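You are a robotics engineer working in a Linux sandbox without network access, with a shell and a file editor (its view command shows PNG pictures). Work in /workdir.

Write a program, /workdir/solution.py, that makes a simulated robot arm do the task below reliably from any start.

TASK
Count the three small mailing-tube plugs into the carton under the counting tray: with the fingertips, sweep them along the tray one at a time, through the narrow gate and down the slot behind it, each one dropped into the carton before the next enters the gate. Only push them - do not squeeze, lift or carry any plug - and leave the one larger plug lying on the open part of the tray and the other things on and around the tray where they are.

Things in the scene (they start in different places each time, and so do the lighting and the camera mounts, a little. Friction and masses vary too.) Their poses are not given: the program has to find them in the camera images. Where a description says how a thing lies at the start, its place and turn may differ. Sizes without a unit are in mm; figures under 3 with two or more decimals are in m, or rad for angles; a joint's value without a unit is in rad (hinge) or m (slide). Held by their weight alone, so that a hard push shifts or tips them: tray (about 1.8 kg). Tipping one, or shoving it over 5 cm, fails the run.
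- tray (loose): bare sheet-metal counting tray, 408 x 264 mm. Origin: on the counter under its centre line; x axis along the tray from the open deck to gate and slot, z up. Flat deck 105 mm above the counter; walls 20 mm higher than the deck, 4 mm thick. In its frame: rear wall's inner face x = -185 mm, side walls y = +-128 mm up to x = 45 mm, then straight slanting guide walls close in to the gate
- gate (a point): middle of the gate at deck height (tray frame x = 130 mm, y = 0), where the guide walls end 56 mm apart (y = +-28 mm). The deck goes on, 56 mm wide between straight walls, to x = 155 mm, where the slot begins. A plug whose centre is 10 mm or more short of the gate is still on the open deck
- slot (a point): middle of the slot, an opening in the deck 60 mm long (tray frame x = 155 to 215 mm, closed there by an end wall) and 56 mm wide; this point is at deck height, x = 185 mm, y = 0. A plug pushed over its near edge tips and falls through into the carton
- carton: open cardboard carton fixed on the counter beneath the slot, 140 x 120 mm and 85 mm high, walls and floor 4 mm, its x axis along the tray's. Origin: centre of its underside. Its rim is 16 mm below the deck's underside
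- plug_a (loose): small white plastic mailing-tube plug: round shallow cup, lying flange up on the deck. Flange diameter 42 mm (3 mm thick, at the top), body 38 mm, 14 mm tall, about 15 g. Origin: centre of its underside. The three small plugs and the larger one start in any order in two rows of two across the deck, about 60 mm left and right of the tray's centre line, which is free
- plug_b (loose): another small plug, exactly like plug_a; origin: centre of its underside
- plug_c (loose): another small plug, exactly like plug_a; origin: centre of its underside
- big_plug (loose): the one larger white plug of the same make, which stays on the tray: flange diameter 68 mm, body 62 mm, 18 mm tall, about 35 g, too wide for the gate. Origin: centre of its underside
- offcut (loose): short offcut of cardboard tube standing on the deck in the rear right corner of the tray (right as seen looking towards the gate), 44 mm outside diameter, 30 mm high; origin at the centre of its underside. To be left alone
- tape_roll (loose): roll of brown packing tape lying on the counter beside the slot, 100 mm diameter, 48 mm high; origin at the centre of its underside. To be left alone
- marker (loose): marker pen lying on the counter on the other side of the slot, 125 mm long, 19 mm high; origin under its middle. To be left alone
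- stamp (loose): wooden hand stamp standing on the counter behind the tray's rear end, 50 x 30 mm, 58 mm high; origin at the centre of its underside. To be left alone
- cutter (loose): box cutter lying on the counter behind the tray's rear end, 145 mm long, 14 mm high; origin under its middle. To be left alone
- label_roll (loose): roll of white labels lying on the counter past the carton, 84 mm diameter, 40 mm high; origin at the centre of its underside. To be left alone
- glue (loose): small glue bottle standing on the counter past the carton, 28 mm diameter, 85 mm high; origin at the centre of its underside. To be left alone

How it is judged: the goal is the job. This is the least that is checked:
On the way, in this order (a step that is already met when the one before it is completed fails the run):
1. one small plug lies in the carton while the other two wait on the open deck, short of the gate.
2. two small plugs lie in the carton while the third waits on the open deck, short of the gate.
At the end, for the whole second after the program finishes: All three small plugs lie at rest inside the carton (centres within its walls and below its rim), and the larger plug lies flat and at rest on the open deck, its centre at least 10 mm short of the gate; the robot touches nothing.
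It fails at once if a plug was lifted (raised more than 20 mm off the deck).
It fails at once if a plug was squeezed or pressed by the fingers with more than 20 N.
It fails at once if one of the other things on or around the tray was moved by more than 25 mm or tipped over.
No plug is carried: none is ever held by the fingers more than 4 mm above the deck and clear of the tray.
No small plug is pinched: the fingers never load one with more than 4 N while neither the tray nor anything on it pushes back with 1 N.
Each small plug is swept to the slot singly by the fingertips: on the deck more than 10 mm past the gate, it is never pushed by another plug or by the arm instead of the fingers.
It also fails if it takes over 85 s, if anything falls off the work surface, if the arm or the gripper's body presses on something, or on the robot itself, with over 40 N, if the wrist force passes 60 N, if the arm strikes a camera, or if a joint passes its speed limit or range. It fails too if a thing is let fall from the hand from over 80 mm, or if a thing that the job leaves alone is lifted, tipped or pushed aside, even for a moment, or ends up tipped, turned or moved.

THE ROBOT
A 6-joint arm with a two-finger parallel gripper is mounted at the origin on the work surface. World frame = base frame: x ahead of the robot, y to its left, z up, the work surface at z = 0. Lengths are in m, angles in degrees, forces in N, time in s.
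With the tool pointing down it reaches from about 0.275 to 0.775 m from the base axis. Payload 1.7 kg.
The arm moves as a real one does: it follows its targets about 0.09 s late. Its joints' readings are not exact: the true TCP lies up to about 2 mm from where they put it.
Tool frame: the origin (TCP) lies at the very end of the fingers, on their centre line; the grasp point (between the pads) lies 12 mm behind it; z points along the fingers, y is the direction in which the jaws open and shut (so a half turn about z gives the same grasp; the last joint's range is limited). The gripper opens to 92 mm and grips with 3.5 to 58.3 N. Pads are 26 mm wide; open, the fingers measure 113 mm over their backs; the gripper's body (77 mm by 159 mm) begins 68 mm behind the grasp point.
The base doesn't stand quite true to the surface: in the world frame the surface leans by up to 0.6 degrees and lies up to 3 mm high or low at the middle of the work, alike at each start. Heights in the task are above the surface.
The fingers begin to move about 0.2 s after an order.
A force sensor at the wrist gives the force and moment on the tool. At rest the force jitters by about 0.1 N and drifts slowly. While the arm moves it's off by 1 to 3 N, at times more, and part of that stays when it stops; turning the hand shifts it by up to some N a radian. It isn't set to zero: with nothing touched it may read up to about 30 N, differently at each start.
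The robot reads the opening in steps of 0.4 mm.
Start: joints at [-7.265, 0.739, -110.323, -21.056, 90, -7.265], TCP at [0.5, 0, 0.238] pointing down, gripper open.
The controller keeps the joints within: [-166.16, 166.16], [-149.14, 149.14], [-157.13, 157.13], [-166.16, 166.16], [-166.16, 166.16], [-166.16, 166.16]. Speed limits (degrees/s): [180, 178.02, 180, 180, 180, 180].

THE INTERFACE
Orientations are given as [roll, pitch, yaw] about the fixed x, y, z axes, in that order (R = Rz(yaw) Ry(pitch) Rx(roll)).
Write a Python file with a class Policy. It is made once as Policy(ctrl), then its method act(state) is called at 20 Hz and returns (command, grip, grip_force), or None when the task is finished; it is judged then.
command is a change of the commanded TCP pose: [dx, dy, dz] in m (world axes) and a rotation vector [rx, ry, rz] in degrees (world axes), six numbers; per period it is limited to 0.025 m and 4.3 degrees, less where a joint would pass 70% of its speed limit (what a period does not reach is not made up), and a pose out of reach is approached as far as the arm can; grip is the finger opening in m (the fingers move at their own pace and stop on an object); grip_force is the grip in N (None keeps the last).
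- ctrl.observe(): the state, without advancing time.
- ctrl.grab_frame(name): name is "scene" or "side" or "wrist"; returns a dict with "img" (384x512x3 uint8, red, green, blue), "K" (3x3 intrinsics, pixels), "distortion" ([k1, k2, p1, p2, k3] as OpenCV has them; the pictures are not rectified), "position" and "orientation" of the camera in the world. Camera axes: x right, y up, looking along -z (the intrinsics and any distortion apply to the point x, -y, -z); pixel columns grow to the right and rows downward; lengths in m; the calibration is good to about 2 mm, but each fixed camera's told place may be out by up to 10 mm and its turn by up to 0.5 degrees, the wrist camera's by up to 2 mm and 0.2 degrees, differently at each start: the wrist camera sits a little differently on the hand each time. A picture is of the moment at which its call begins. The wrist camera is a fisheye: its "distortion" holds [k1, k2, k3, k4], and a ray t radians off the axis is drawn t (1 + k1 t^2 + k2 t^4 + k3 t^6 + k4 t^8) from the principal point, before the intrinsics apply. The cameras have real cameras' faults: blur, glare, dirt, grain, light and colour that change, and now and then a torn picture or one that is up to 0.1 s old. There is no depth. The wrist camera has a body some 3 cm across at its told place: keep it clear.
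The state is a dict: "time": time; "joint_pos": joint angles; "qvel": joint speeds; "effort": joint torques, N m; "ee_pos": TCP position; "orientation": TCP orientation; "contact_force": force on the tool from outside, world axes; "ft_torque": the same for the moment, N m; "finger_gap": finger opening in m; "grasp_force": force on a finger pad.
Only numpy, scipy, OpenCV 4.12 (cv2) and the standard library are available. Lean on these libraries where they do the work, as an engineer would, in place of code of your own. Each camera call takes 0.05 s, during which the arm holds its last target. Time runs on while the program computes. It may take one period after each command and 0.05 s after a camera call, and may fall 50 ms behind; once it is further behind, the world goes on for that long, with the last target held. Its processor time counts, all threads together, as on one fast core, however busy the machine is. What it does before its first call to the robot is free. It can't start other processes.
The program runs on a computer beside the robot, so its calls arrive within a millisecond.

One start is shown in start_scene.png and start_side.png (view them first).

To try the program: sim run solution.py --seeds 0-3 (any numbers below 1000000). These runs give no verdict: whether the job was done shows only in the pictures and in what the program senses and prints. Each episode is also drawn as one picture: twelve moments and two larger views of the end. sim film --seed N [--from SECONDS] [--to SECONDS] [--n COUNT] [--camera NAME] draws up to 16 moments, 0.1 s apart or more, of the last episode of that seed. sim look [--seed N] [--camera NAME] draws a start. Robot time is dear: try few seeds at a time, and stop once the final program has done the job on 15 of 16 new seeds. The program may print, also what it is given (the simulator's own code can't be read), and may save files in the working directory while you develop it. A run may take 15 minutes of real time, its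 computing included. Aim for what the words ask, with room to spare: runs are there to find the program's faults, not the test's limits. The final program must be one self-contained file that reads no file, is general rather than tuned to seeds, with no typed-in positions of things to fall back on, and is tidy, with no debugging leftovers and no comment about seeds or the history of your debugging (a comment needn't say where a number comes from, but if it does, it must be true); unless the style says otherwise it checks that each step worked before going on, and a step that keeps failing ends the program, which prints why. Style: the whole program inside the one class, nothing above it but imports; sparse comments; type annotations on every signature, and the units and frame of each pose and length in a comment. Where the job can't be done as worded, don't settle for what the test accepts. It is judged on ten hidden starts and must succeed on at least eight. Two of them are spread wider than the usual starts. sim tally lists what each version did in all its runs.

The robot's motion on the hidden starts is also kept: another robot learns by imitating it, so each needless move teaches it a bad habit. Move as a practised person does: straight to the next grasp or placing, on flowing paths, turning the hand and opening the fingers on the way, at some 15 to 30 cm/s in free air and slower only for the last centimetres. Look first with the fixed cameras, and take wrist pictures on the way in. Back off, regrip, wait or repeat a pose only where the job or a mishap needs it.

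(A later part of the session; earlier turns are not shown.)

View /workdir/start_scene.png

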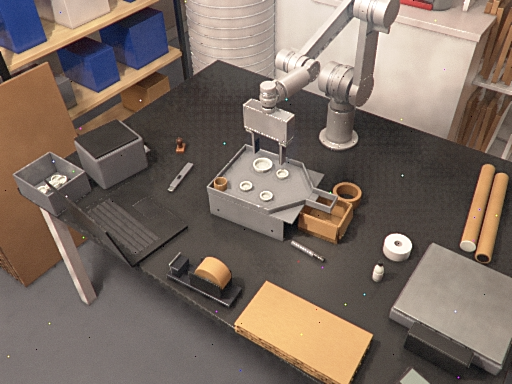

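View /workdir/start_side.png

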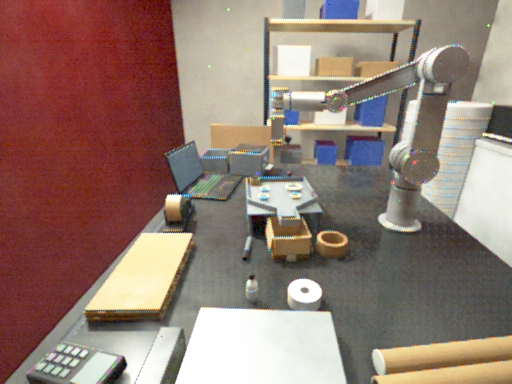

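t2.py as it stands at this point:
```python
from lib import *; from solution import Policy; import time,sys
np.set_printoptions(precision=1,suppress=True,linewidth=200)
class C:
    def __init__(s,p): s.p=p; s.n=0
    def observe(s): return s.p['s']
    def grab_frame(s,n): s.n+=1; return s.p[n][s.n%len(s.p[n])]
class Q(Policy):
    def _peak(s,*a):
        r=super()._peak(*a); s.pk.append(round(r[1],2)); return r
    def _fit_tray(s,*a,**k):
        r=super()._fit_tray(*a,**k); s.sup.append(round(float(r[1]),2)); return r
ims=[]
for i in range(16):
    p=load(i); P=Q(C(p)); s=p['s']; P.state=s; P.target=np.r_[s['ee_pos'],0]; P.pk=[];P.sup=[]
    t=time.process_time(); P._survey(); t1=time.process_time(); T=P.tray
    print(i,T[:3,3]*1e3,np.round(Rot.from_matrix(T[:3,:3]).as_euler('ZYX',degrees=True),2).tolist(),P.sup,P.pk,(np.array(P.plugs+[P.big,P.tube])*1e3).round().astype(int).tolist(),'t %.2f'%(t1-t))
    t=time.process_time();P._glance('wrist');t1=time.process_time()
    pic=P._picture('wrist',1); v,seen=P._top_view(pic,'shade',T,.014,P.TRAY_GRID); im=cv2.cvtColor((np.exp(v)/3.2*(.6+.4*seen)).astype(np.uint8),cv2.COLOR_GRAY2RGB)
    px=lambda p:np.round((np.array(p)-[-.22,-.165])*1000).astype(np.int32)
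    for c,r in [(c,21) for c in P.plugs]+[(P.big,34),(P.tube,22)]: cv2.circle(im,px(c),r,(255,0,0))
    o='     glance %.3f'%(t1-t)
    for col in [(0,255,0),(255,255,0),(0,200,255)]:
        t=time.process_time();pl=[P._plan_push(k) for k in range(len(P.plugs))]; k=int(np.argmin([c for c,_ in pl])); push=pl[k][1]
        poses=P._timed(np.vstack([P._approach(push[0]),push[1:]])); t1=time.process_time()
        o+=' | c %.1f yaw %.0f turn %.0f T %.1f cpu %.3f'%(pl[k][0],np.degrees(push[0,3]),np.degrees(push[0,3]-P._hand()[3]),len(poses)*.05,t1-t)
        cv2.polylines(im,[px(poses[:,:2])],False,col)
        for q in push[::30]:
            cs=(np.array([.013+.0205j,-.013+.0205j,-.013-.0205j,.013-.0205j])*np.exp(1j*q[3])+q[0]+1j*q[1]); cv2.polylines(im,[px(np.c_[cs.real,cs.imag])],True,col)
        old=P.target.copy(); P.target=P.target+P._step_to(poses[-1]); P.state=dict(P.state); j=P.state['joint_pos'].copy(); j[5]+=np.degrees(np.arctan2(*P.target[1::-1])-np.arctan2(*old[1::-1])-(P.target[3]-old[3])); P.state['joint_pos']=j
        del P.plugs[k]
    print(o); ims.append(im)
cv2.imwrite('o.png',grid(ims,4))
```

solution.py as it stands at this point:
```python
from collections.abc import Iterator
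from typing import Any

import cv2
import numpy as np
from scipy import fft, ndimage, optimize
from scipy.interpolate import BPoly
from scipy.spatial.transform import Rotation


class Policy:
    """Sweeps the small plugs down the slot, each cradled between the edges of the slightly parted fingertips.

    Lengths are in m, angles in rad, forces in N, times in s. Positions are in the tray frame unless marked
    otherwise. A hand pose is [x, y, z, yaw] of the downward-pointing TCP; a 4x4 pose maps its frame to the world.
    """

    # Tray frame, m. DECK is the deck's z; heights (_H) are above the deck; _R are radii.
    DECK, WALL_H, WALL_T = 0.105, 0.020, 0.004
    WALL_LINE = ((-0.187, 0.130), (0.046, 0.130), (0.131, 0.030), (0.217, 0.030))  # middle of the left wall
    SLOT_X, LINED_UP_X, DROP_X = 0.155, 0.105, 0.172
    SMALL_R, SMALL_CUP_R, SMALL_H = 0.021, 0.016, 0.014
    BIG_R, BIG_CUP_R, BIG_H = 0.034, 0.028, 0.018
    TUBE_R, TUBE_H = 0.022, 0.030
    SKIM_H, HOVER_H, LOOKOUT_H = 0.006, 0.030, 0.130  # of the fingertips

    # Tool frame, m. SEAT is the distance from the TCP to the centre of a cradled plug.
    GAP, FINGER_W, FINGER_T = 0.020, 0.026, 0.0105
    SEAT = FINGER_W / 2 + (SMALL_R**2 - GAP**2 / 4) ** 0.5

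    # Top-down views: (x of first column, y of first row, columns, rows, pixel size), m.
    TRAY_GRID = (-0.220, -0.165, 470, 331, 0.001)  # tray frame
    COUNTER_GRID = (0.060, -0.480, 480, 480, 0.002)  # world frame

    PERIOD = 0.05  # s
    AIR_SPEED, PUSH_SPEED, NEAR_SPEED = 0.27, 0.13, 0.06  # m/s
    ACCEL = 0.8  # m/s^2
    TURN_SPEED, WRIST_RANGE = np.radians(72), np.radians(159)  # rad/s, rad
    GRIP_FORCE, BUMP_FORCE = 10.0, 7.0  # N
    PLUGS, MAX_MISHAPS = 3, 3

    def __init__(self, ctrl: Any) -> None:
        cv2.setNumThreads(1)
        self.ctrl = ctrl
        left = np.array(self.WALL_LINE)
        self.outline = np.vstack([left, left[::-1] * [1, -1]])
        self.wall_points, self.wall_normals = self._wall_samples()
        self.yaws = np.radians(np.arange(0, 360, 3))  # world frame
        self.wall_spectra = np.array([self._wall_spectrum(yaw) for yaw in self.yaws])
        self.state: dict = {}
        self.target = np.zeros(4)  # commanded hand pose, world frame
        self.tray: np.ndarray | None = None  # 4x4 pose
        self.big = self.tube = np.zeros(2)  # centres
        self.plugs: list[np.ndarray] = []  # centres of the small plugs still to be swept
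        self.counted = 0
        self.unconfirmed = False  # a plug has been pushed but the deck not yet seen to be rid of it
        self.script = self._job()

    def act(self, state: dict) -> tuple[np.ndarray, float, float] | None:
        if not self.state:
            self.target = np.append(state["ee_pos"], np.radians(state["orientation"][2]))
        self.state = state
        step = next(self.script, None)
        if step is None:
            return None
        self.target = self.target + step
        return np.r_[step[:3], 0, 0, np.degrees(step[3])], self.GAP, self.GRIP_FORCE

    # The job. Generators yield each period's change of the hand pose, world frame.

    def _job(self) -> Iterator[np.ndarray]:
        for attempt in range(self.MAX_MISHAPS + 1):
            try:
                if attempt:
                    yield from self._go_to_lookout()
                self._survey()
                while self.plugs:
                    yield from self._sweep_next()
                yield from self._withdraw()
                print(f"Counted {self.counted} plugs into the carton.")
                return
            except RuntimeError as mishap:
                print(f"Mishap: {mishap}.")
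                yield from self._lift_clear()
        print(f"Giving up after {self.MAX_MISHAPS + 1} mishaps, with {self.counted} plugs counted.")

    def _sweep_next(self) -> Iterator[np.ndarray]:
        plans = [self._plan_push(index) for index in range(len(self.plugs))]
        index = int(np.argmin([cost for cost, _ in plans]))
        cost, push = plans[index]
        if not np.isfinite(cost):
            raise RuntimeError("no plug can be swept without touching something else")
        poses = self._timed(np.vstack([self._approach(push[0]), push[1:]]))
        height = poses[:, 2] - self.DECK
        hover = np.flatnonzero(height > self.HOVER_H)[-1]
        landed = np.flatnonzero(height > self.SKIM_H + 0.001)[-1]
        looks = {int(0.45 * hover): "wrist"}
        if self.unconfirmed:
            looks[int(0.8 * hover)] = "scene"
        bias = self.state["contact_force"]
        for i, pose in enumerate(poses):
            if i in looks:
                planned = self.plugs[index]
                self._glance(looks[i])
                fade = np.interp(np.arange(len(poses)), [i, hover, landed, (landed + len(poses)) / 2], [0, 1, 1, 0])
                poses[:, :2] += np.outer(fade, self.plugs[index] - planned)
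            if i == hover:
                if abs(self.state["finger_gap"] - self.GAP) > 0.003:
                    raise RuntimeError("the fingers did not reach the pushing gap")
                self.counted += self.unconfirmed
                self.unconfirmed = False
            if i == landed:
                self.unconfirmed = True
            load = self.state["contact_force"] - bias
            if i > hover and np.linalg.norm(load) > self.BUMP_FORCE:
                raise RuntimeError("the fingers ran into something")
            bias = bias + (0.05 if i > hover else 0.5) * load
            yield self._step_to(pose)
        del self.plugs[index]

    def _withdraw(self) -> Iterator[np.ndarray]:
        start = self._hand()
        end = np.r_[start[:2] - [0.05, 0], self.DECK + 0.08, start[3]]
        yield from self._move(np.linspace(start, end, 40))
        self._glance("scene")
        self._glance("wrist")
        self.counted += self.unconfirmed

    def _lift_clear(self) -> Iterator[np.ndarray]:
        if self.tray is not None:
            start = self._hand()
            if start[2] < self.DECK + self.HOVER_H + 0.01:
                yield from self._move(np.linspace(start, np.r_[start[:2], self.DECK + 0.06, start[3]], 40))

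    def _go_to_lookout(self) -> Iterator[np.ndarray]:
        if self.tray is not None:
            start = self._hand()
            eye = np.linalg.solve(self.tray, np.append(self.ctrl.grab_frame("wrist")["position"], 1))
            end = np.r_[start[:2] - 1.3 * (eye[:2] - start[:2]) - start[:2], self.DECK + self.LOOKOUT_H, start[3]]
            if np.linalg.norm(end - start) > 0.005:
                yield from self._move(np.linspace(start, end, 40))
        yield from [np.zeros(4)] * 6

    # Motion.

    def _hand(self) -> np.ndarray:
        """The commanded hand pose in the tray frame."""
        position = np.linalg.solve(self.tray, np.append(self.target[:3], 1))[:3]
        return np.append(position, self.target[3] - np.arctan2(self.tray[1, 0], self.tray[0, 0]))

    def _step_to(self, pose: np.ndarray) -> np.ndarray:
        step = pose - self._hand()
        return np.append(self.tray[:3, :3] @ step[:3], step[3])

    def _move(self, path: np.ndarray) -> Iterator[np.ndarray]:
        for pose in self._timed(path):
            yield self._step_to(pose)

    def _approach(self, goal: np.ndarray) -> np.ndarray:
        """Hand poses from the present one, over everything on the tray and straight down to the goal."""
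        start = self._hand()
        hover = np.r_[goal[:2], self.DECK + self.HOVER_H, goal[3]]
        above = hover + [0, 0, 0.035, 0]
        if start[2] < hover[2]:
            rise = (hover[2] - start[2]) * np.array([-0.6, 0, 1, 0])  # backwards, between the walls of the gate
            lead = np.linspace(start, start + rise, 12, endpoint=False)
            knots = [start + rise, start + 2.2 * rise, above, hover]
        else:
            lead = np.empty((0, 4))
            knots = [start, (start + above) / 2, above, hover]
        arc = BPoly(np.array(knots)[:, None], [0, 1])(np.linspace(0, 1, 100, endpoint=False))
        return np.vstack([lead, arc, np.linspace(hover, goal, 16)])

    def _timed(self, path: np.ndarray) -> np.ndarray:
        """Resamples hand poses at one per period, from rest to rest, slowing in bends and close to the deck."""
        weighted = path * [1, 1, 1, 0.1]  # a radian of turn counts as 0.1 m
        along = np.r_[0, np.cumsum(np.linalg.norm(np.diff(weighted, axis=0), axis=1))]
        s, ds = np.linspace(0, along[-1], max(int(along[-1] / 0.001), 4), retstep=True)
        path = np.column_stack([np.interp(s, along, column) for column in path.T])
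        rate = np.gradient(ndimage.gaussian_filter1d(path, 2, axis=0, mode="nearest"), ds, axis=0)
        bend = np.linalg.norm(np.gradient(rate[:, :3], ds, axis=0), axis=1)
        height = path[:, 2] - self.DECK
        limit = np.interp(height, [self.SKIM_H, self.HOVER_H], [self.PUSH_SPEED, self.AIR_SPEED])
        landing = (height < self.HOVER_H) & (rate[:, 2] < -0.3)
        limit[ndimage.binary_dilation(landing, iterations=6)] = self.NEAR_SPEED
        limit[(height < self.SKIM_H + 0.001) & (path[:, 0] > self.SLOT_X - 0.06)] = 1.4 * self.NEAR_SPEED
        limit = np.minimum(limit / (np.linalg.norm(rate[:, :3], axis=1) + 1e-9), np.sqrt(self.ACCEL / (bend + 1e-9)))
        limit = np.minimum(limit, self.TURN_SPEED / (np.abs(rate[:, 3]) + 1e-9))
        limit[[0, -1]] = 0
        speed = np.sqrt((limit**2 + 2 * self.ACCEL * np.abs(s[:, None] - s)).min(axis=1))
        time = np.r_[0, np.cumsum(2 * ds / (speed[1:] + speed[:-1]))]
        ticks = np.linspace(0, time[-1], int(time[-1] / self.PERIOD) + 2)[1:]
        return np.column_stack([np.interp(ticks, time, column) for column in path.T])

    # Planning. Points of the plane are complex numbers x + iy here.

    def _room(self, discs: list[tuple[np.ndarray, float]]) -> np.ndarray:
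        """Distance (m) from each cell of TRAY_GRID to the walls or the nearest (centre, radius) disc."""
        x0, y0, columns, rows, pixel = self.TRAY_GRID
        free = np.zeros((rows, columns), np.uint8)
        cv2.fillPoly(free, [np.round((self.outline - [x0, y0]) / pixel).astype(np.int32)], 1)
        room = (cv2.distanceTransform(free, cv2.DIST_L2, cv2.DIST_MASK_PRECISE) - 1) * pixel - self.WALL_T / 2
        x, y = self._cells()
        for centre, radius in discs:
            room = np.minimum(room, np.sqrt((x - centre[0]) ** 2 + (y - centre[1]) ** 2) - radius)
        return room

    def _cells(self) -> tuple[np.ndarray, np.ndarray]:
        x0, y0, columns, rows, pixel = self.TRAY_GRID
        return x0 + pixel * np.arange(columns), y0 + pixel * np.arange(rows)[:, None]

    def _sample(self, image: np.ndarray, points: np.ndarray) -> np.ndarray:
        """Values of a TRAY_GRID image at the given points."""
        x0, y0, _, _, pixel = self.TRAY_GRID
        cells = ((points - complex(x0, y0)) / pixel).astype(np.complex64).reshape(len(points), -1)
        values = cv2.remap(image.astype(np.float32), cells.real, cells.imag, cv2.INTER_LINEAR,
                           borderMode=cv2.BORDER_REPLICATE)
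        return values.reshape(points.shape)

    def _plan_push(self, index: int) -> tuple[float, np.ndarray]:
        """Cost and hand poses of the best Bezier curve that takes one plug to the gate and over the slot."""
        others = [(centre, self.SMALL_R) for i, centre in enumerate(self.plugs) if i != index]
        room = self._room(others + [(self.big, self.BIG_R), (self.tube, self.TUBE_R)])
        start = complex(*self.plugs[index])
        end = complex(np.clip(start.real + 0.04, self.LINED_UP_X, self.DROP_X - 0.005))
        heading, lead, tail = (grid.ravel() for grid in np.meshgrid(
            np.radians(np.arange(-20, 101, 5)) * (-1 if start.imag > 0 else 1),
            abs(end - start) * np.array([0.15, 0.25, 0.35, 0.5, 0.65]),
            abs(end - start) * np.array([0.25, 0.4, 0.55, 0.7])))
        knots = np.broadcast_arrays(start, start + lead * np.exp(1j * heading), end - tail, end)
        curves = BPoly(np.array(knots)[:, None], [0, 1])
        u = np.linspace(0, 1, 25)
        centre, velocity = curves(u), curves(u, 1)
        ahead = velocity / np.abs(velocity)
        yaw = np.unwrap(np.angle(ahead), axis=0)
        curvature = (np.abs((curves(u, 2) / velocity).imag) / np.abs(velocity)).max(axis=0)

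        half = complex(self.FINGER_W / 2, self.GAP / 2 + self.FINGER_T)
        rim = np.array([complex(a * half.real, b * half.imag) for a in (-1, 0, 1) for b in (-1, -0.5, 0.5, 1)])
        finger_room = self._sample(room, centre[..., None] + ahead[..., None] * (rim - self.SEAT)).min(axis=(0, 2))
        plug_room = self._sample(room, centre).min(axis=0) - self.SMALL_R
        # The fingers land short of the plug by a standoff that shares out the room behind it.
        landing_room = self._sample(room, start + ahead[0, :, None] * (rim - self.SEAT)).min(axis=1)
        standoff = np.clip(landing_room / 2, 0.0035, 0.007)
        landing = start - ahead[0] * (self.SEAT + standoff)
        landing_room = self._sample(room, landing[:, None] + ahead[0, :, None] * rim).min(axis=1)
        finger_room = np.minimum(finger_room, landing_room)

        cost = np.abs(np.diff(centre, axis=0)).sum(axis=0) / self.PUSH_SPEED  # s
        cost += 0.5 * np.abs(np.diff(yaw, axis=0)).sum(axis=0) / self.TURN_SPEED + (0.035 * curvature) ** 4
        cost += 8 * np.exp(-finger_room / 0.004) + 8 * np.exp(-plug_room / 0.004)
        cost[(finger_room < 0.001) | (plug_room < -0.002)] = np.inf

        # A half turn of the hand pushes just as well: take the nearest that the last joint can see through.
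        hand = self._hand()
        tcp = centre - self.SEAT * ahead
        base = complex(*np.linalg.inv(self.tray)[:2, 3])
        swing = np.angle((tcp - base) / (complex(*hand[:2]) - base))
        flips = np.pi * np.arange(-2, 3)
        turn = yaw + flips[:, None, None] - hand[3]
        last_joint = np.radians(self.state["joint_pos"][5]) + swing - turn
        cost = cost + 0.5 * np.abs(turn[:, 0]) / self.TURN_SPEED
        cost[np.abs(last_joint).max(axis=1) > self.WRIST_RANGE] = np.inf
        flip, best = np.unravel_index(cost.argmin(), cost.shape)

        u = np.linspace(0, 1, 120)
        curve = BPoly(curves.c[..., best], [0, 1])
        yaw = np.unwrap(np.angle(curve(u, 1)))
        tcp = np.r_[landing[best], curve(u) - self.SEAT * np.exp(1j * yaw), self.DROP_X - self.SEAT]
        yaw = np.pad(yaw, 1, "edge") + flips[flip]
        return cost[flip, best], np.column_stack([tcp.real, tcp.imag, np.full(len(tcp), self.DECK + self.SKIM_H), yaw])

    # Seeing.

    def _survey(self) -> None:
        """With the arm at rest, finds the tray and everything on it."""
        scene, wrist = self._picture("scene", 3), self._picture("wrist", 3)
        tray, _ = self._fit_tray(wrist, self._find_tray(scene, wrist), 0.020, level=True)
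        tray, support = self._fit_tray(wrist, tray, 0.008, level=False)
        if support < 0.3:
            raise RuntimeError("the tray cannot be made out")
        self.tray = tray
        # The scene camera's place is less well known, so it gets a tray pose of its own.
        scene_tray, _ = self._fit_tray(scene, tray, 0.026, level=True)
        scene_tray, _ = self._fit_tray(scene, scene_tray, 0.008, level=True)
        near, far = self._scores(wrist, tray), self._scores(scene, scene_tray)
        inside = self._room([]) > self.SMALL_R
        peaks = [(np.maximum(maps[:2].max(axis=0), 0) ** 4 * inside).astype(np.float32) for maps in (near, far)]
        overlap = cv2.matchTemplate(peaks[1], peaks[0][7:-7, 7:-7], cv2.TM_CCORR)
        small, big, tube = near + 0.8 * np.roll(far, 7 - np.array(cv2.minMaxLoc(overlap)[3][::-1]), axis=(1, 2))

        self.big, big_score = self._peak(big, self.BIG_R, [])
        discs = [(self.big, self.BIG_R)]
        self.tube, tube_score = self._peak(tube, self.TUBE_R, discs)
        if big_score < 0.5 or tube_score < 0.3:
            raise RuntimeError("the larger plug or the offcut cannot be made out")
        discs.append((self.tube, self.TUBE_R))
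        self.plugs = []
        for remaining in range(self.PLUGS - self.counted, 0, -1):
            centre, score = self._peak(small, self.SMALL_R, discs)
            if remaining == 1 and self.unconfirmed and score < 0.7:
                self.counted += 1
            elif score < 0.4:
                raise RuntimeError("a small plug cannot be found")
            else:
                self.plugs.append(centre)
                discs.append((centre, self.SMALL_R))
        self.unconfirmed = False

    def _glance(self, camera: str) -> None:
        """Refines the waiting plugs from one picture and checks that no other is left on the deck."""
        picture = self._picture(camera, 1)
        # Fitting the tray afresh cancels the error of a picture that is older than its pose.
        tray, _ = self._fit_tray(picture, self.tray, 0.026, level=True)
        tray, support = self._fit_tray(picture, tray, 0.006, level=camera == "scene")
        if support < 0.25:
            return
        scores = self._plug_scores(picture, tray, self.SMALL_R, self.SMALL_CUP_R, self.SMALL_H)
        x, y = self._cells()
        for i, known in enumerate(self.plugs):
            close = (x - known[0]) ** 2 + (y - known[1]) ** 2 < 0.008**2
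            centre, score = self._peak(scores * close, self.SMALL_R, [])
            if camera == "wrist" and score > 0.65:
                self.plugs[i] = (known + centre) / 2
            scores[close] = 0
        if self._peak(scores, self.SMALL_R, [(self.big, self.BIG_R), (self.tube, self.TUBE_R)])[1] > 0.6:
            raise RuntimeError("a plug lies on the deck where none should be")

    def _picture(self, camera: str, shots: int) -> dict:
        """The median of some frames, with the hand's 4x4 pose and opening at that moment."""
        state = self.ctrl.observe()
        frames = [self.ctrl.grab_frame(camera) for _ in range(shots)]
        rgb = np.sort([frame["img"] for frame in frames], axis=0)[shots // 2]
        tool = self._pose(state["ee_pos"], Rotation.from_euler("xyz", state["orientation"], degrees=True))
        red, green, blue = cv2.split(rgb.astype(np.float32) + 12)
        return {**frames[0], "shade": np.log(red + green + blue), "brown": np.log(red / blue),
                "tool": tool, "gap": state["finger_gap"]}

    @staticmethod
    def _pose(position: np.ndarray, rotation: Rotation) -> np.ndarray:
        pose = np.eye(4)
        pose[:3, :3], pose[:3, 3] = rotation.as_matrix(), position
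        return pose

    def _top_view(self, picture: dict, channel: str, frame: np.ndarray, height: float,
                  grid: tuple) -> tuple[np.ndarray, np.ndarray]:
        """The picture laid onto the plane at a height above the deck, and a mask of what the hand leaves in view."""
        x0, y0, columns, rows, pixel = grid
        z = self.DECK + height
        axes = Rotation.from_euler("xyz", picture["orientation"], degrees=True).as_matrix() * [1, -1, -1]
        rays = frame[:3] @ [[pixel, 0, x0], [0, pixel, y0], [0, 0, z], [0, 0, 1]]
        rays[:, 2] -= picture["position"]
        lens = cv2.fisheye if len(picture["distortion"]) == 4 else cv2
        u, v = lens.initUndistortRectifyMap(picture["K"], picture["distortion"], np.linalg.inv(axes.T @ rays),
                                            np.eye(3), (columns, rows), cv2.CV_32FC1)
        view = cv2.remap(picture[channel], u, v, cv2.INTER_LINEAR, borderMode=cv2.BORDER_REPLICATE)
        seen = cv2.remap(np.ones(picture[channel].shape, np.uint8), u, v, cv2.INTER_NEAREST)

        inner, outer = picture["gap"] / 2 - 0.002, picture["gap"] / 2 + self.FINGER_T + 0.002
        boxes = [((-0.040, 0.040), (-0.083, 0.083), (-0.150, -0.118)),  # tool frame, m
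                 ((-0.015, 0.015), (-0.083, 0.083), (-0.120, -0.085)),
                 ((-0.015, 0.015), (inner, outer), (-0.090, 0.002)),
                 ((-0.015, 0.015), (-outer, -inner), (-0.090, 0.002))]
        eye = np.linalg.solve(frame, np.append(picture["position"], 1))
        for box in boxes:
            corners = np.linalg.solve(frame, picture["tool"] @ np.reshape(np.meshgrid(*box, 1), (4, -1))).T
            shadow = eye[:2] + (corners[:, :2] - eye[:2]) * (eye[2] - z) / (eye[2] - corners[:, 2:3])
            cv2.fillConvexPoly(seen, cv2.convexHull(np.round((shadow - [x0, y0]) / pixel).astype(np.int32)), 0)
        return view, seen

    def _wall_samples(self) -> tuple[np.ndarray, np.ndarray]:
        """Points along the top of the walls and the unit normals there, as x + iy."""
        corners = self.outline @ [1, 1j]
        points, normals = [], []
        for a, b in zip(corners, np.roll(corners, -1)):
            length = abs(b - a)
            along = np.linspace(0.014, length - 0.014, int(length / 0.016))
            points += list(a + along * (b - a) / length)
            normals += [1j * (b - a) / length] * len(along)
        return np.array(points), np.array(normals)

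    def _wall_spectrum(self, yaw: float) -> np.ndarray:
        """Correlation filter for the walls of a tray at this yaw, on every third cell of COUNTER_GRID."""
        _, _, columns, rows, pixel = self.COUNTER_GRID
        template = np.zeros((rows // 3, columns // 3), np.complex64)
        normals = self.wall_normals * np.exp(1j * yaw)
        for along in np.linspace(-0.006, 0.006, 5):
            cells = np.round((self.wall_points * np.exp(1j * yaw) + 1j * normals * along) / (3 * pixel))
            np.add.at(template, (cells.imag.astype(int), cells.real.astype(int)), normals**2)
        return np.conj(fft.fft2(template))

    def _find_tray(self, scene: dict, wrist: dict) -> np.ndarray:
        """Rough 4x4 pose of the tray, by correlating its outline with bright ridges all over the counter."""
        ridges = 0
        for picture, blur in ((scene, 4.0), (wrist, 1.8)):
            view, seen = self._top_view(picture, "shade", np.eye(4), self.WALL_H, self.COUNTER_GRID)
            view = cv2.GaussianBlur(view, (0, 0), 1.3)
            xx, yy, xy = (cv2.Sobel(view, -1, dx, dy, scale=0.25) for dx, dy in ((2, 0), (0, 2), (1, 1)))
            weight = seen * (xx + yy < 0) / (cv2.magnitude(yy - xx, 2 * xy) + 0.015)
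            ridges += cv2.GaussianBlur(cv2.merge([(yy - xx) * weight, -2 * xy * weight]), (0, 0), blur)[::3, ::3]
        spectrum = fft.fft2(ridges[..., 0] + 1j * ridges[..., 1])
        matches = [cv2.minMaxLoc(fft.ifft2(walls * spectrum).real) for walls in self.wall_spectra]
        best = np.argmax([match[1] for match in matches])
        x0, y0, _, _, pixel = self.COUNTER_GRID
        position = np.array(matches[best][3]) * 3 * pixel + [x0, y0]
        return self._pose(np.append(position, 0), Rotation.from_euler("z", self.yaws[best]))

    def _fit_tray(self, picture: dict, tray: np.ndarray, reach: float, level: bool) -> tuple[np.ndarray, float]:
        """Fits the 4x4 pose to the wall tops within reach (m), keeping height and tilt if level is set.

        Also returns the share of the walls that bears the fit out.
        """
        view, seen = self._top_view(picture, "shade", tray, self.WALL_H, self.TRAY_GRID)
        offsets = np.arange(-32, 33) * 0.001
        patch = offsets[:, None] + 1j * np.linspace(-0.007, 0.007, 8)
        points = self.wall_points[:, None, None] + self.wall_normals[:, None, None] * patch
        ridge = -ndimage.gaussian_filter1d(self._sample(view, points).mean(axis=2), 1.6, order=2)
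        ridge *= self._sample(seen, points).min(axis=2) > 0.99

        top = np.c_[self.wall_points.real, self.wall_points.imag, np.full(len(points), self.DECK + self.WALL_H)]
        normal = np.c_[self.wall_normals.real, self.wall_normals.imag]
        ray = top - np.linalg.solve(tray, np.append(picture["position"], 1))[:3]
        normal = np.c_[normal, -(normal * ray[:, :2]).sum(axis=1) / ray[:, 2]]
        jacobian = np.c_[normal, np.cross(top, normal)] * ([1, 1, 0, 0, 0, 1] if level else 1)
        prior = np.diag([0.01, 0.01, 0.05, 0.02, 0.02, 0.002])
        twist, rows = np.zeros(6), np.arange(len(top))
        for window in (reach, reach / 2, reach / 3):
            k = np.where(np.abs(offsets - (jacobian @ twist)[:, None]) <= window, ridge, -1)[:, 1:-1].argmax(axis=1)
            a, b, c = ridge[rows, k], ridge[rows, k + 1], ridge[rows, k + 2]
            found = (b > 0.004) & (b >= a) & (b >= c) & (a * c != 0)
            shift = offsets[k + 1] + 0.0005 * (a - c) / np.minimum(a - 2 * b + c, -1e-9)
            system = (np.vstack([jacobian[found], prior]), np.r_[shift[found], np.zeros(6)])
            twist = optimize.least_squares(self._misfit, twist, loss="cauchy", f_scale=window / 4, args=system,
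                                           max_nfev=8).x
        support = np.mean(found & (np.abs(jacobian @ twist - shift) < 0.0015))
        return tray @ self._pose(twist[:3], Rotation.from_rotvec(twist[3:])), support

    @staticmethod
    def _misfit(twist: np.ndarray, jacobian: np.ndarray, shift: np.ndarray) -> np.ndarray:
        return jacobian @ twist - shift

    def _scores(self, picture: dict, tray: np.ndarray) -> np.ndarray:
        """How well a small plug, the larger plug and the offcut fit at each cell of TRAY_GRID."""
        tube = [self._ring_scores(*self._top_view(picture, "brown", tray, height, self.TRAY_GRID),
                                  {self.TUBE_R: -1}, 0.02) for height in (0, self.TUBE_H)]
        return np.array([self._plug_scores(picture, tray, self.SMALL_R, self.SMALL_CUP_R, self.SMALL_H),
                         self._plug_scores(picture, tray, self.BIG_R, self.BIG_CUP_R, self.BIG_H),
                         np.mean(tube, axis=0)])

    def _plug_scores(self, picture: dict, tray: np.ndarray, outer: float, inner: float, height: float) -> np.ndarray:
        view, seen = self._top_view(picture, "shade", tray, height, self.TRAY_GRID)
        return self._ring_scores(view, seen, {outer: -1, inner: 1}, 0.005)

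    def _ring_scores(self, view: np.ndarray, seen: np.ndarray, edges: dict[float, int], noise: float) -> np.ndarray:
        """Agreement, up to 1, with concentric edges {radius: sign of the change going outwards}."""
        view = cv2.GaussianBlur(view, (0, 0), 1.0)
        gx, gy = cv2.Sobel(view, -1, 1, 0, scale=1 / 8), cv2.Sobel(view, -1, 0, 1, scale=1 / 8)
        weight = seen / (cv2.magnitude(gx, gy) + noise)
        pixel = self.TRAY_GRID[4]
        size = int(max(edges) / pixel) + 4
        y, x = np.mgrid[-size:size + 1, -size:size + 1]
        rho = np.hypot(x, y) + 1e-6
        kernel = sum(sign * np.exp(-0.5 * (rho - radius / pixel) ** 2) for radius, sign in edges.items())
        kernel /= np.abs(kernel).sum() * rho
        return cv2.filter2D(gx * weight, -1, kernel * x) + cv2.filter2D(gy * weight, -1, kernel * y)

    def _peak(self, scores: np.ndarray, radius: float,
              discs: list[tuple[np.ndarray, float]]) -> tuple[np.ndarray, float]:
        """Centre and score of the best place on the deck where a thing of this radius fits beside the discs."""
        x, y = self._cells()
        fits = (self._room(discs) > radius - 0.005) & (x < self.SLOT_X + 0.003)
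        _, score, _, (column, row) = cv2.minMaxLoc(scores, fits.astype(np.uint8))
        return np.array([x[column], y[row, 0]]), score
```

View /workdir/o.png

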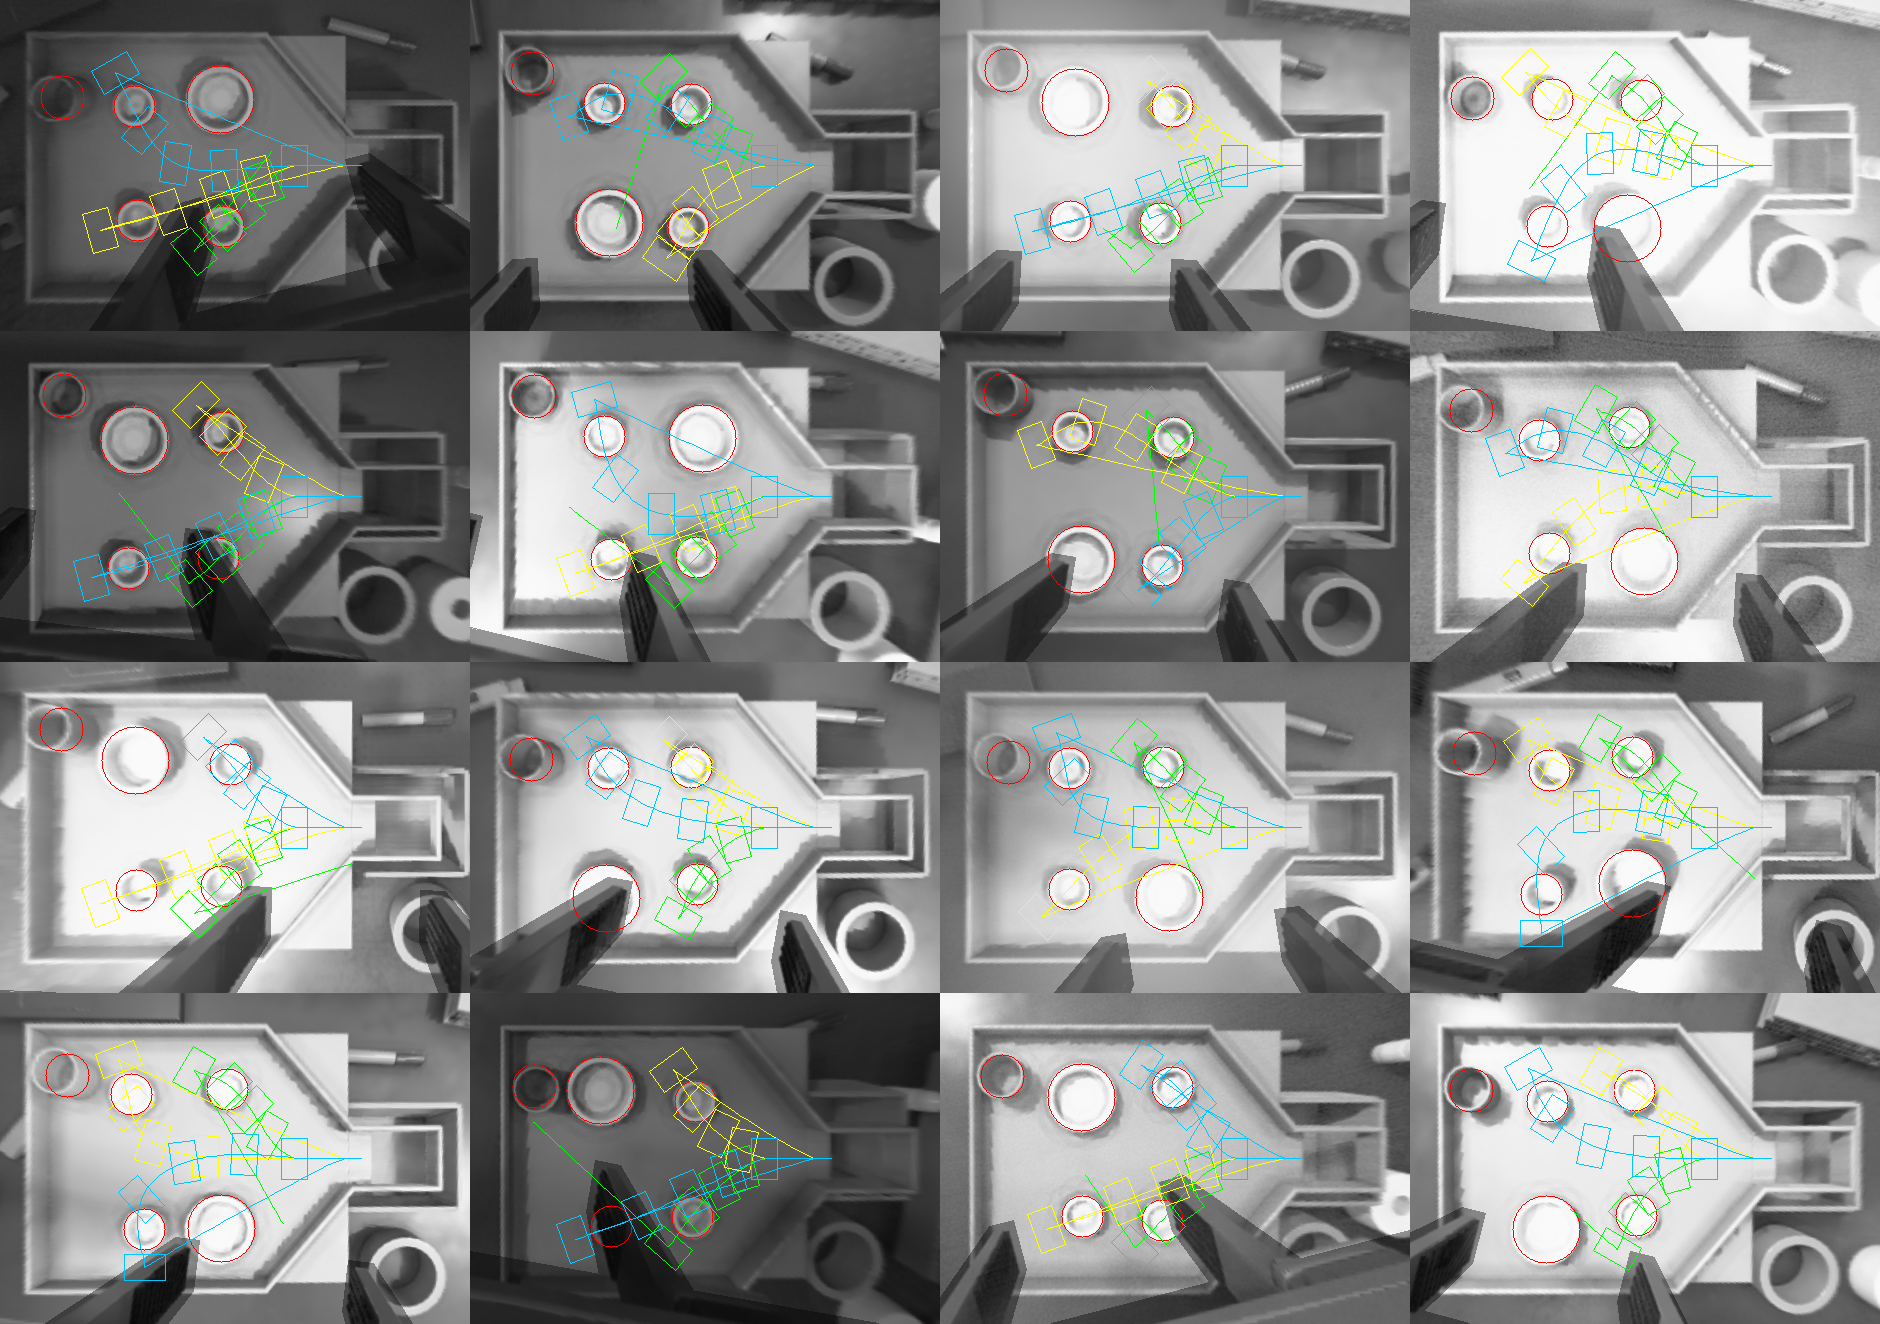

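```bash
cd /workdir; python3 - <<'E'
import re
s=open('solution.py').read()
s=s.replace('''        rays = frame[:3] @ [[pixel, 0, x0], [0, pixel, y0], [0, 0, z], [0, 0, 1]]
''','''        # The lens map is smooth, so it is computed at every fifth cell and enlarged.
        rays = frame[:3] @ [[5 * pixel, 0, x0 + 2 * pixel], [0, 5 * pixel, y0 + 2 * pixel], [0, 0, z], [0, 0, 1]]
''')
s=s.replace('''        u, v = lens.initUndistortRectifyMap(picture["K"], picture["distortion"], np.linalg.inv(axes.T @ rays),
                                            np.eye(3), (columns, rows), cv2.CV_32FC1)
''','''        maps = lens.initUndistortRectifyMap(picture["K"], picture["distortion"], np.linalg.inv(axes.T @ rays),
                                            np.eye(3), (columns // 5, rows // 5), cv2.CV_32FC1)
        u, v = (cv2.resize(np.clip(coarse, -1e4, 1e4), (columns, rows)) for coarse in maps)
''')
s=s.replace("(-0.220, -0.165, 470, 331, 0.001)","(-0.215, -0.160, 460, 320, 0.001)")
s=s.replace('''        x0, y0, columns, rows, pixel = self.TRAY_GRID
        free = np.zeros((rows, columns), np.uint8)
        cv2.fillPoly(free, [np.round((self.outline - [x0, y0]) / pixel).astype(np.int32)], 1)
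        room = (cv2.distanceTransform(free, cv2.DIST_L2, cv2.DIST_MASK_PRECISE) - 1) * pixel - self.WALL_T / 2
        x, y = self._cells()
        for centre, radius in discs:
            room = np.minimum(room, np.sqrt((x - centre[0]) ** 2 + (y - centre[1]) ** 2) - radius)
        return room

    def _cells(self) -> tuple[np.ndarray, np.ndarray]:
        x0, y0, columns, rows, pixel = self.TRAY_GRID
        return x0 + pixel * np.arange(columns), y0 + pixel * np.arange(rows)[:, None]
''','''        room = self.wall_room
        for centre, radius in discs:
            room = np.minimum(room, self._distances(centre) - radius)
        return room

    def _distances(self, centre: np.ndarray) -> np.ndarray:
        x, y = centre.tolist()
        return np.sqrt((self.cell_x - x) ** 2 + (self.cell_y[:, None] - y) ** 2)
''')
s=s.replace('''        self.wall_points, self''','''        x0, y0, columns, rows, pixel = self.TRAY_GRID
        self.cell_x = x0 + pixel * np.arange(columns, dtype=np.float32)
        self.cell_y = y0 + pixel * np.arange(rows, dtype=np.float32)
        inside = np.zeros((rows, columns), np.uint8)
        cv2.fillPoly(inside, [np.round((self.outline - [x0, y0]) / pixel).astype(np.int32)], 1)
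        self.wall_room = (cv2.distanceTransform(inside, cv2.DIST_L2, 0) - 1) * pixel - self.WALL_T / 2
        self.wall_points, self''',1)
s=s.replace('''        x, y = self._cells()
        for i, known in enumerate(self.plugs):
            close = (x - known[0]) ** 2 + (y - known[1]) ** 2 < 0.008**2
''','''        for i, known in enumerate(self.plugs):
            close = self._distances(known) < 0.008
''')
s=s.replace('''        x, y = self._cells()
        fits = (self._room(discs) > radius - 0.005) & (x < self.SLOT_X + 0.003)''','''        fits = (self._room(discs) > radius - 0.005) & (self.cell_x < self.SLOT_X + 0.003)''')
s=s.replace("np.array([x[column], y[row, 0]]), score","np.array([self.cell_x[column], self.cell_y[row]], float), score")
s=s.replace("inside = self._room([]) > self.SMALL_R","inside = self.wall_room > self.SMALL_R")
s=s.replace('''        rgb = np.sort([frame["img"] for frame in frames], axis=0)[shots // 2]
''','''        a, b, c = frames[0]["img"], frames[shots // 2]["img"], frames[-1]["img"]
        rgb = np.clip(c, np.minimum(a, b), np.maximum(a, b))
''').replace("The median of some frames","One frame or the median of three")
open('solution.py','w').write(s)
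E
sed -i 's/\[-.22,-.165\]/[-.215,-.16]/' t2.py
python3 -m cProfile -s tottime t2.py | cut -c1-170 | sed -n '1,8p;33,70p'
```

```text
0 [499.8 -53.9   0.4] [104.69, 0.12, -0.17] [0.78, 0.79, 0.71, 0.64] [1.54, 0.7, 1.6, 1.55, 1.41] [[-83, 55], [-86, -59], [3, 61], [0, -66], [-158, -68]] t 1.40
     glance 0.196 | c 2.0 yaw -40 turn 65 T 3.6 cpu 0.091 | c 1.9 yaw -15 turn -15 T 4.4 cpu 0.066 | c 3.5 yaw -120 turn -120 T 5.3 cpu 0.096
1 [558.8  76.2  -0.1] [92.86, 0.32, 0.14] [0.89, 0.88, 0.97, 0.89] [1.31, 0.74, 1.36, 1.35, 1.28] [[-2, 62], [-86, -62], [1, -61], [-81, 57], [-158, -92]] t 1.14
     glance 0.122 | c 1.9 yaw -135 turn -42 T 3.4 cpu 0.047 | c 2.3 yaw -235 turn -55 T 3.7 cpu 0.035 | c 3.0 yaw -200 turn -20 T 4.6 cpu 0.023
2 [565.9  52.8  -1.3] [87.18, 0.33, -0.05] [0.85, 0.86, 0.66, 0.56] [1.23, 0.55, 1.31, 1.3, 1.28] [[0, 58], [12, -59], [-90, 56], [-85, -63], [-154, -95]] t 1.09
     glance 0.202 | c 1.8 yaw -40 turn 47 T 3.3 cpu 0.064 | c 1.9 yaw 45 turn 45 T 3.6 cpu 0.051 | c 2.0 yaw -15 turn -15 T 4.5 cpu 0.031
3 [538.3  95.2  -0.4] [81.78, 0.35, -0.32] [0.86, 0.85, 0.78, 0.79] [0.83, 0.79, 1.19, 1.12, 0.97] [[-78, -66], [11, -65], [-83, 61], [-3, 63], [-158, -67]] t 1.28
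     glance 0.208 | c 2.1 yaw -140 turn -58 T 3.6 cpu 0.071 | c 2.8 yaw -135 turn 45 T 4.4 cpu 0.053 | c 3.5 yaw -245 turn -65 T 4.8 cpu 0.025
         1786797 function calls (1767903 primitive calls) in 30.082 seconds

   Ordered by: internal time

   ncalls  tottime  percall  cumtime  percall filename:lineno(function)
      288   14.198    0.049   14.198    0.049 {filter2D}
    36516    3.006    0.000    3.012    0.000 {built-in method numpy.array}
     3856    1.114    0.000    1.114    0.000 {built-in method scipy.fft._pocketfft.pypocketfft.c2c}
     1152    1.091    0.001    1.091    0.001 {remap}
     1920    0.566    0.000    1.790    0.001 solution.py:386(_wall_spectrum)
       96    0.473    0.005    1.957    0.020 solution.py:222(_plan_push)
       16    0.393    0.025    0.393    0.025 {matchTemplate}
    15166    0.377    0.000    0.377    0.000 {method 'reduce' of 'numpy.ufunc' objects}
      576    0.319    0.001    0.883    0.002 solution.py:214(_sample)
    40615    0.293    0.000    0.293    0.000 {method 'astype' of 'numpy.ndarray' objects}
      208    0.281    0.001    0.281    0.001 {GaussianBlur}
       16    0.258    0.016    1.611    0.101 solution.py:396(_find_tray)
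       48    0.257    0.005    0.352    0.007 solution.py:180(_timed)
      528    0.237    0.000    0.238    0.000 _interpolate.py:1366(_evaluate)
      144    0.214    0.001   14.693    0.102 solution.py:458(_ring_scores)
      288    0.198    0.001    1.685    0.006 solution.py:347(_top_view)
       64    0.197    0.003    0.489    0.008 solution.py:330(_picture)
      560    0.192    0.000    0.193    0.000 solution.py:210(_distances)
      576    0.190    0.000    0.190    0.000 {resize}
     9600    0.179    0.000    0.179    0.000 {method 'at' of 'numpy.ufunc' objects}
        1    0.166    0.166    0.166    0.166 {imwrite}
       96    0.164    0.002    3.063    0.032 solution.py:412(_fit_tray)
      384    0.151    0.000    0.151    0.000 {Sobel}
     2080    0.149    0.000    0.149    0.000 {minMaxLoc}
       64    0.139    0.002    0.139    0.002 {split}
      832    0.108    0.000    0.108    0.000 _methods.py:98(_clip)
     1029    0.105    0.000    0.218    0.000 _decomp_svd.py:16(svd)
    98/95    0.101    0.001    0.109    0.001 {built-in method _imp.create_dynamic}
      528    0.097    0.000    0.097    0.000 {built-in method marshal.loads}
      240    0.094    0.000    0.266    0.001 solution.py:203(_room)
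    11264    0.093    0.000    0.093    0.000 {method 'round' of 'numpy.ndarray' objects}
     2560    0.091    0.000    0.136    0.000 function_base.py:26(linspace)
       16    0.090    0.006   18.439    1.152 solution.py:277(_survey)
```

```bash
cd /workdir; python3 - <<'E'
s=open('solution.py').read()
a=s.index("    def _scores("); b=s.index("    def _peak(")
s=s[:a]+'''    def _ring_spectrum(self, edges: dict[float, int]) -> np.ndarray:
        """Correlation filter for concentric edges, {radius: sign of the change going outwards}."""
        _, _, columns, rows, pixel = self.TRAY_GRID
        cells = columns * fft.fftfreq(columns) + 1j * rows * fft.fftfreq(rows)[:, None]
        ring = sum(sign * np.exp(-0.5 * (np.abs(cells) - radius / pixel) ** 2) for radius, sign in edges.items())
        return np.conj(fft.fft2(ring * np.exp(1j * np.angle(cells)) / np.abs(ring).sum())).astype(np.complex64)

    def _scores(self, picture: dict, tray: np.ndarray, thing: str) -> np.ndarray:
        """How well, up to 1, the rims of a thing match the picture at each cell of TRAY_GRID."""
        channel, noise, heights, spectrum = self.rims[thing]
        field = 0
        for height in heights:
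            view, seen = self._top_view(picture, channel, tray, height, self.TRAY_GRID)
            view = cv2.GaussianBlur(view, (0, 0), 1.0)
            gx, gy = cv2.Sobel(view, -1, 1, 0, scale=1 / 8), cv2.Sobel(view, -1, 0, 1, scale=1 / 8)
            field += (gx + 1j * gy) * (seen / (cv2.magnitude(gx, gy) + noise))
        return fft.ifft2(fft.fft2(field) * spectrum).real / len(heights)

'''+s[b:]
s=s.replace("(-0.215, -0.160, 460, 320, 0.001)","(-0.210, -0.160, 450, 320, 0.001)")
s=s.replace('''        self.state: dict = {}
''','''        self.rims = {  # channel, noise of its gradient, heights, filter
            "small": ("shade", 0.005, [self.SMALL_H], self._ring_spectrum({self.SMALL_R: -1, self.SMALL_CUP_R: 1})),
            "big": ("shade", 0.005, [self.BIG_H], self._ring_spectrum({self.BIG_R: -1, self.BIG_CUP_R: 1})),
            "tube": ("brown", 0.02, [0, self.TUBE_H], self._ring_spectrum({self.TUBE_R: -1})),
        }
        self.state: dict = {}
''')
s=s.replace('''        near, far = self._scores(wrist, tray), self._scores(scene, scene_tray)
''','''        near = np.array([self._scores(wrist, tray, thing) for thing in self.rims])
        far = np.array([self._scores(scene, scene_tray, thing) for thing in self.rims])
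''')
s=s.replace("self._plug_scores(picture, tray, self.SMALL_R, self.SMALL_CUP_R, self.SMALL_H)",'self._scores(picture, tray, "small")')
s=s.replace('''        cells = ((points - complex(x0, y0)) / pixel).astype(np.complex64).reshape(len(points), -1)
        values = cv2.remap(image.astype(np.float32), cells.real, cells.imag, cv2.INTER_LINEAR,
                           borderMode=cv2.BORDER_REPLICATE)
''','''        cells = ((points - complex(x0, y0)) * (1 / pixel)).astype(np.complex64, order="C")
        cells = cells.view(np.float32).reshape(len(points), -1, 2)
        values = cv2.remap(image.astype(np.float32), cells, None, cv2.INTER_LINEAR, borderMode=cv2.BORDER_REPLICATE)
''')
s=s.replace("self.yaws = np.radians(np.arange(0, 360, 3))","self.yaws = np.radians(np.arange(0, 360, 4))")
open('solution.py','w').write(s)
E
sed -i 's/\[-.215,-.16\]/[-.21,-.16]/' t2.py
python3 -m cProfile -s tottime t2.py | cut -c1-190 | sed -n '1,55p'
```

```text
0 [499.8 -53.9   0.3] [104.69, 0.12, -0.16] [0.78, 0.79, 0.71, 0.64] [1.54, 0.7, 1.6, 1.55, 1.41] [[-83, 55], [-86, -59], [3, 61], [0, -66], [-158, -68]] t 0.43
     glance 0.110 | c 2.0 yaw -40 turn 65 T 3.6 cpu 0.088 | c 1.9 yaw -15 turn -15 T 4.4 cpu 0.060 | c 3.5 yaw -120 turn -120 T 5.3 cpu 0.095
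1 [558.8  76.2  -0.1] [92.86, 0.32, 0.14] [0.89, 0.88, 0.97, 0.88] [1.31, 0.74, 1.36, 1.35, 1.28] [[-2, 62], [-86, -62], [1, -61], [-81, 57], [-158, -92]] t 0.44
     glance 0.098 | c 1.9 yaw -135 turn -42 T 3.4 cpu 0.063 | c 2.3 yaw -235 turn -55 T 3.7 cpu 0.040 | c 3.0 yaw -200 turn -20 T 4.6 cpu 0.034
2 [565.9  52.8  -1.3] [87.17, 0.33, -0.05] [0.89, 0.86, 0.66, 0.56] [1.23, 0.55, 1.31, 1.3, 1.28] [[0, 58], [12, -59], [-90, 56], [-85, -63], [-154, -95]] t 0.46
     glance 0.100 | c 1.8 yaw -40 turn 47 T 3.3 cpu 0.073 | c 1.9 yaw 45 turn 45 T 3.6 cpu 0.052 | c 2.0 yaw -15 turn -15 T 4.5 cpu 0.031
3 [538.3  95.2  -0.4] [81.78, 0.35, -0.31] [0.89, 0.85, 0.78, 0.79] [0.83, 0.79, 1.18, 1.12, 0.97] [[-78, -66], [11, -65], [-83, 61], [-3, 63], [-158, -67]] t 0.46
     glance 0.108 | c 2.1 yaw -140 turn -58 T 3.6 cpu 0.069 | c 2.8 yaw -135 turn 45 T 4.4 cpu 0.046 | c 3.5 yaw -245 turn -65 T 4.8 cpu 0.026
4 [507.8 100.2  -2.4] [83.37, 0.23, 0.07] [0.55, 0.77, 0.77, 0.67] [1.51, 0.61, 1.5, 1.49, 0.88] [[3, -64], [-92, 72], [-2, 62], [-86, -56], [-156, -101]] t 0.39
     glance 0.092 | c 1.9 yaw -40 turn 43 T 3.4 cpu 0.065 | c 2.1 yaw 45 turn 45 T 3.6 cpu 0.044 | c 2.2 yaw -15 turn -15 T 4.5 cpu 0.026
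5 [539.3 114.8  -3.4] [76.85, 0.22, -0.47] [0.55, 0.93, 0.56, 0.6] [1.5, 0.61, 1.43, 1.22, 1.13] [[-86, -60], [6, 61], [-79, 64], [12, -58], [-156, -100]] t 0.47
     glance 0.095 | c 1.8 yaw -45 turn 32 T 3.4 cpu 0.058 | c 2.0 yaw -20 turn -20 T 4.4 cpu 0.043 | c 3.6 yaw 75 turn 75 T 5.0 cpu 0.030
6 [546.1  -6.8  -0.1] [81.47, 0.27, 0.02] [0.85, 0.85, 0.9, 0.89] [1.34, 0.62, 1.51, 1.5, 1.5] [[-88, -65], [13, -59], [3, 69], [-79, 63], [-155, -102]] t 0.45
     glance 0.107 | c 1.8 yaw -135 turn -54 T 3.5 cpu 0.079 | c 2.7 yaw -200 turn -20 T 4.7 cpu 0.060 | c 3.0 yaw -225 turn -45 T 3.7 cpu 0.030
7 [544.3 -42.4   0.9] [86.35, 0.2, -0.35] [0.85, 0.89, 0.9, 0.9] [1.37, 0.66, 1.51, 1.46, 1.2] [[-1, -69], [-91, -56], [-81, 57], [14, 65], [-159, -86]] t 0.42
     glance 0.090 | c 2.2 yaw -150 turn -64 T 3.8 cpu 0.062 | c 2.7 yaw -230 turn -50 T 4.5 cpu 0.048 | c 3.3 yaw -200 turn -20 T 4.5 cpu 0.029
8 [ 532.8 -133.3    2.1] [88.77, 0.04, -0.11] [0.71, 0.9, 0.73, 0.73] [1.04, 0.59, 0.99, 0.9, 0.77] [[10, -63], [-84, 63], [1, 59], [-85, -67], [-159, -98]] t 0.46
     glance 0.094 | c 1.8 yaw -45 turn 44 T 3.4 cpu 0.063 | c 2.0 yaw -20 turn -20 T 4.4 cpu 0.044 | c 2.0 yaw 45 turn 45 T 3.6 cpu 0.024
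9 [538.1 -34.9  -0.9] [79.13, -0.15, -0.47] [0.89, 0.88, 0.88, 0.84] [1.04, 0.75, 1.44, 1.42, 1.38] [[-82, -59], [1, -60], [7, 58], [-84, 71], [-159, -68]] t 0.41
     glance 0.066 | c 1.8 yaw -60 turn 19 T 3.1 cpu 0.066 | c 1.8 yaw 45 turn 45 T 3.6 cpu 0.046 | c 2.7 yaw 55 turn 55 T 4.4 cpu 0.022
10 [573.4 -30.8   0.5] [99.05, 0.3, -0.54] [0.92, 0.95, 0.86, 0.85] [1.42, 0.79, 1.56, 1.5, 1.42] [[-91, -59], [3, -61], [-91, 62], [9, 70], [-152, -65]] t 0.31
     glance 0.095 | c 1.8 yaw -140 turn -41 T 3.5 cpu 0.055 | c 2.8 yaw -225 turn -45 T 4.5 cpu 0.046 | c 3.8 yaw -110 turn 70 T 4.9 cpu 0.022
11 [ 522.8 -133.7    1.1] [76.96, 0.1, -0.31] [0.75, 0.81, 0.85, 0.86] [1.06, 0.75, 1.46, 1.39, 1.31] [[3, -70], [-81, -57], [-89, 68], [2, 56], [-156, -74]] t 0.44
     glance 0.095 | c 2.4 yaw -150 turn -73 T 3.9 cpu 0.060 | c 3.6 yaw -125 turn 55 T 4.5 cpu 0.073 | c 4.4 yaw -90 turn 90 T 5.4 cpu 0.038
12 [558.9 -71.5   1.6] [82.62, 0.1, -0.56] [0.73, 0.9, 0.96, 0.96] [1.29, 0.81, 1.43, 1.22, 1.19] [[-76, 71], [7, -69], [-89, -64], [1, 70], [-153, -83]] t 0.29
     glance 0.068 | c 2.3 yaw -150 turn -67 T 3.9 cpu 0.050 | c 3.7 yaw -110 turn 70 T 4.8 cpu 0.039 | c 5.0 yaw -90 turn 90 T 5.2 cpu 0.029
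13 [491.8 162.9  -1.8] [79.82, -0.3, -0.1] [0.64, 0.77, 0.56, 0.7] [1.56, 0.54, 1.61, 1.48, 0.67] [[5, -57], [2, 59], [-79, 68], [-90, -68], [-156, -72]] t 0.39
     glance 0.100 | c 1.8 yaw -50 turn 30 T 3.5 cpu 0.062 | c 1.9 yaw 55 turn 55 T 3.6 cpu 0.040 | c 2.0 yaw -20 turn -20 T 4.4 cpu 0.026
14 [494.5  76.1  -1.3] [104.62, 0.01, 0.51] [0.78, 0.79, 0.59, 0.62] [1.42, 0.56, 1.45, 1.29, 1.0] [[12, -71], [-78, 58], [2, 62], [-79, -61], [-158, -82]] t 0.35
     glance 0.088 | c 2.0 yaw -45 turn 60 T 3.5 cpu 0.063 | c 1.9 yaw -20 turn -20 T 4.3 cpu 0.045 | c 2.6 yaw 35 turn 35 T 3.8 cpu 0.025
15 [562.7  45.4  -0.2] [75.56, 0.23, 0.26] [0.84, 0.88, 0.34, 0.51] [1.41, 0.66, 1.32, 1.21, 1.18] [[6, 57], [3, -68], [-83, -56], [-84, 71], [-159, -68]] t 0.39
     glance 0.105 | c 1.8 yaw -60 turn 16 T 3.1 cpu 0.064 | c 2.0 yaw 30 turn 30 T 3.8 cpu 0.043 | c 2.7 yaw 60 turn 60 T 4.5 cpu 0.024
         1730947 function calls (1712055 primitive calls) in 20.325 seconds

   Ordered by: internal time

   ncalls  tottime  percall  cumtime  percall filename:lineno(function)
    35801    4.045    0.000    4.050    0.000 {built-in method numpy.array}
     3168    1.846    0.001    1.846    0.001 {built-in method scipy.fft._pocketfft.pypocketfft.c2c}
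     1440    1.190    0.001    2.253    0.002 solution.py:392(_wall_spectrum)
     1152    1.076    0.001    1.076    0.001 {remap}
       48    0.633    0.013    1.335    0.028 solution.py:452(_ring_spectrum)
      208    0.535    0.003    0.535    0.003 {GaussianBlur}
       96    0.483    0.005    1.923    0.020 solution.py:227(_plan_push)
       16    0.401    0.025    0.401    0.025 {matchTemplate}
    15029    0.389    0.000    0.389    0.000 {method 'reduce' of 'numpy.ufunc' objects}
      112    0.363    0.003    2.074    0.019 solution.py:459(_scores)
    35355    0.313    0.000    0.313    0.000 {method 'astype' of 'numpy.ndarray' objects}
      528    0.267    0.001    0.269    0.001 _interpolate.py:1366(_evaluate)
       48    0.259    0.005    0.354    0.007 solution.py:185(_timed)
      128    0.248    0.002    0.248    0.002 solution.py:456(<genexpr>)
       16    0.239    0.015    1.733    0.108 solution.py:402(_find_tray)
      576    0.209    0.000    0.729    0.001 solution.py:219(_sample)
      288    0.200    0.001    1.739    0.006 solution.py:353(_top_view)
      576    0.191    0.000    0.191    0.000 {resize}
```

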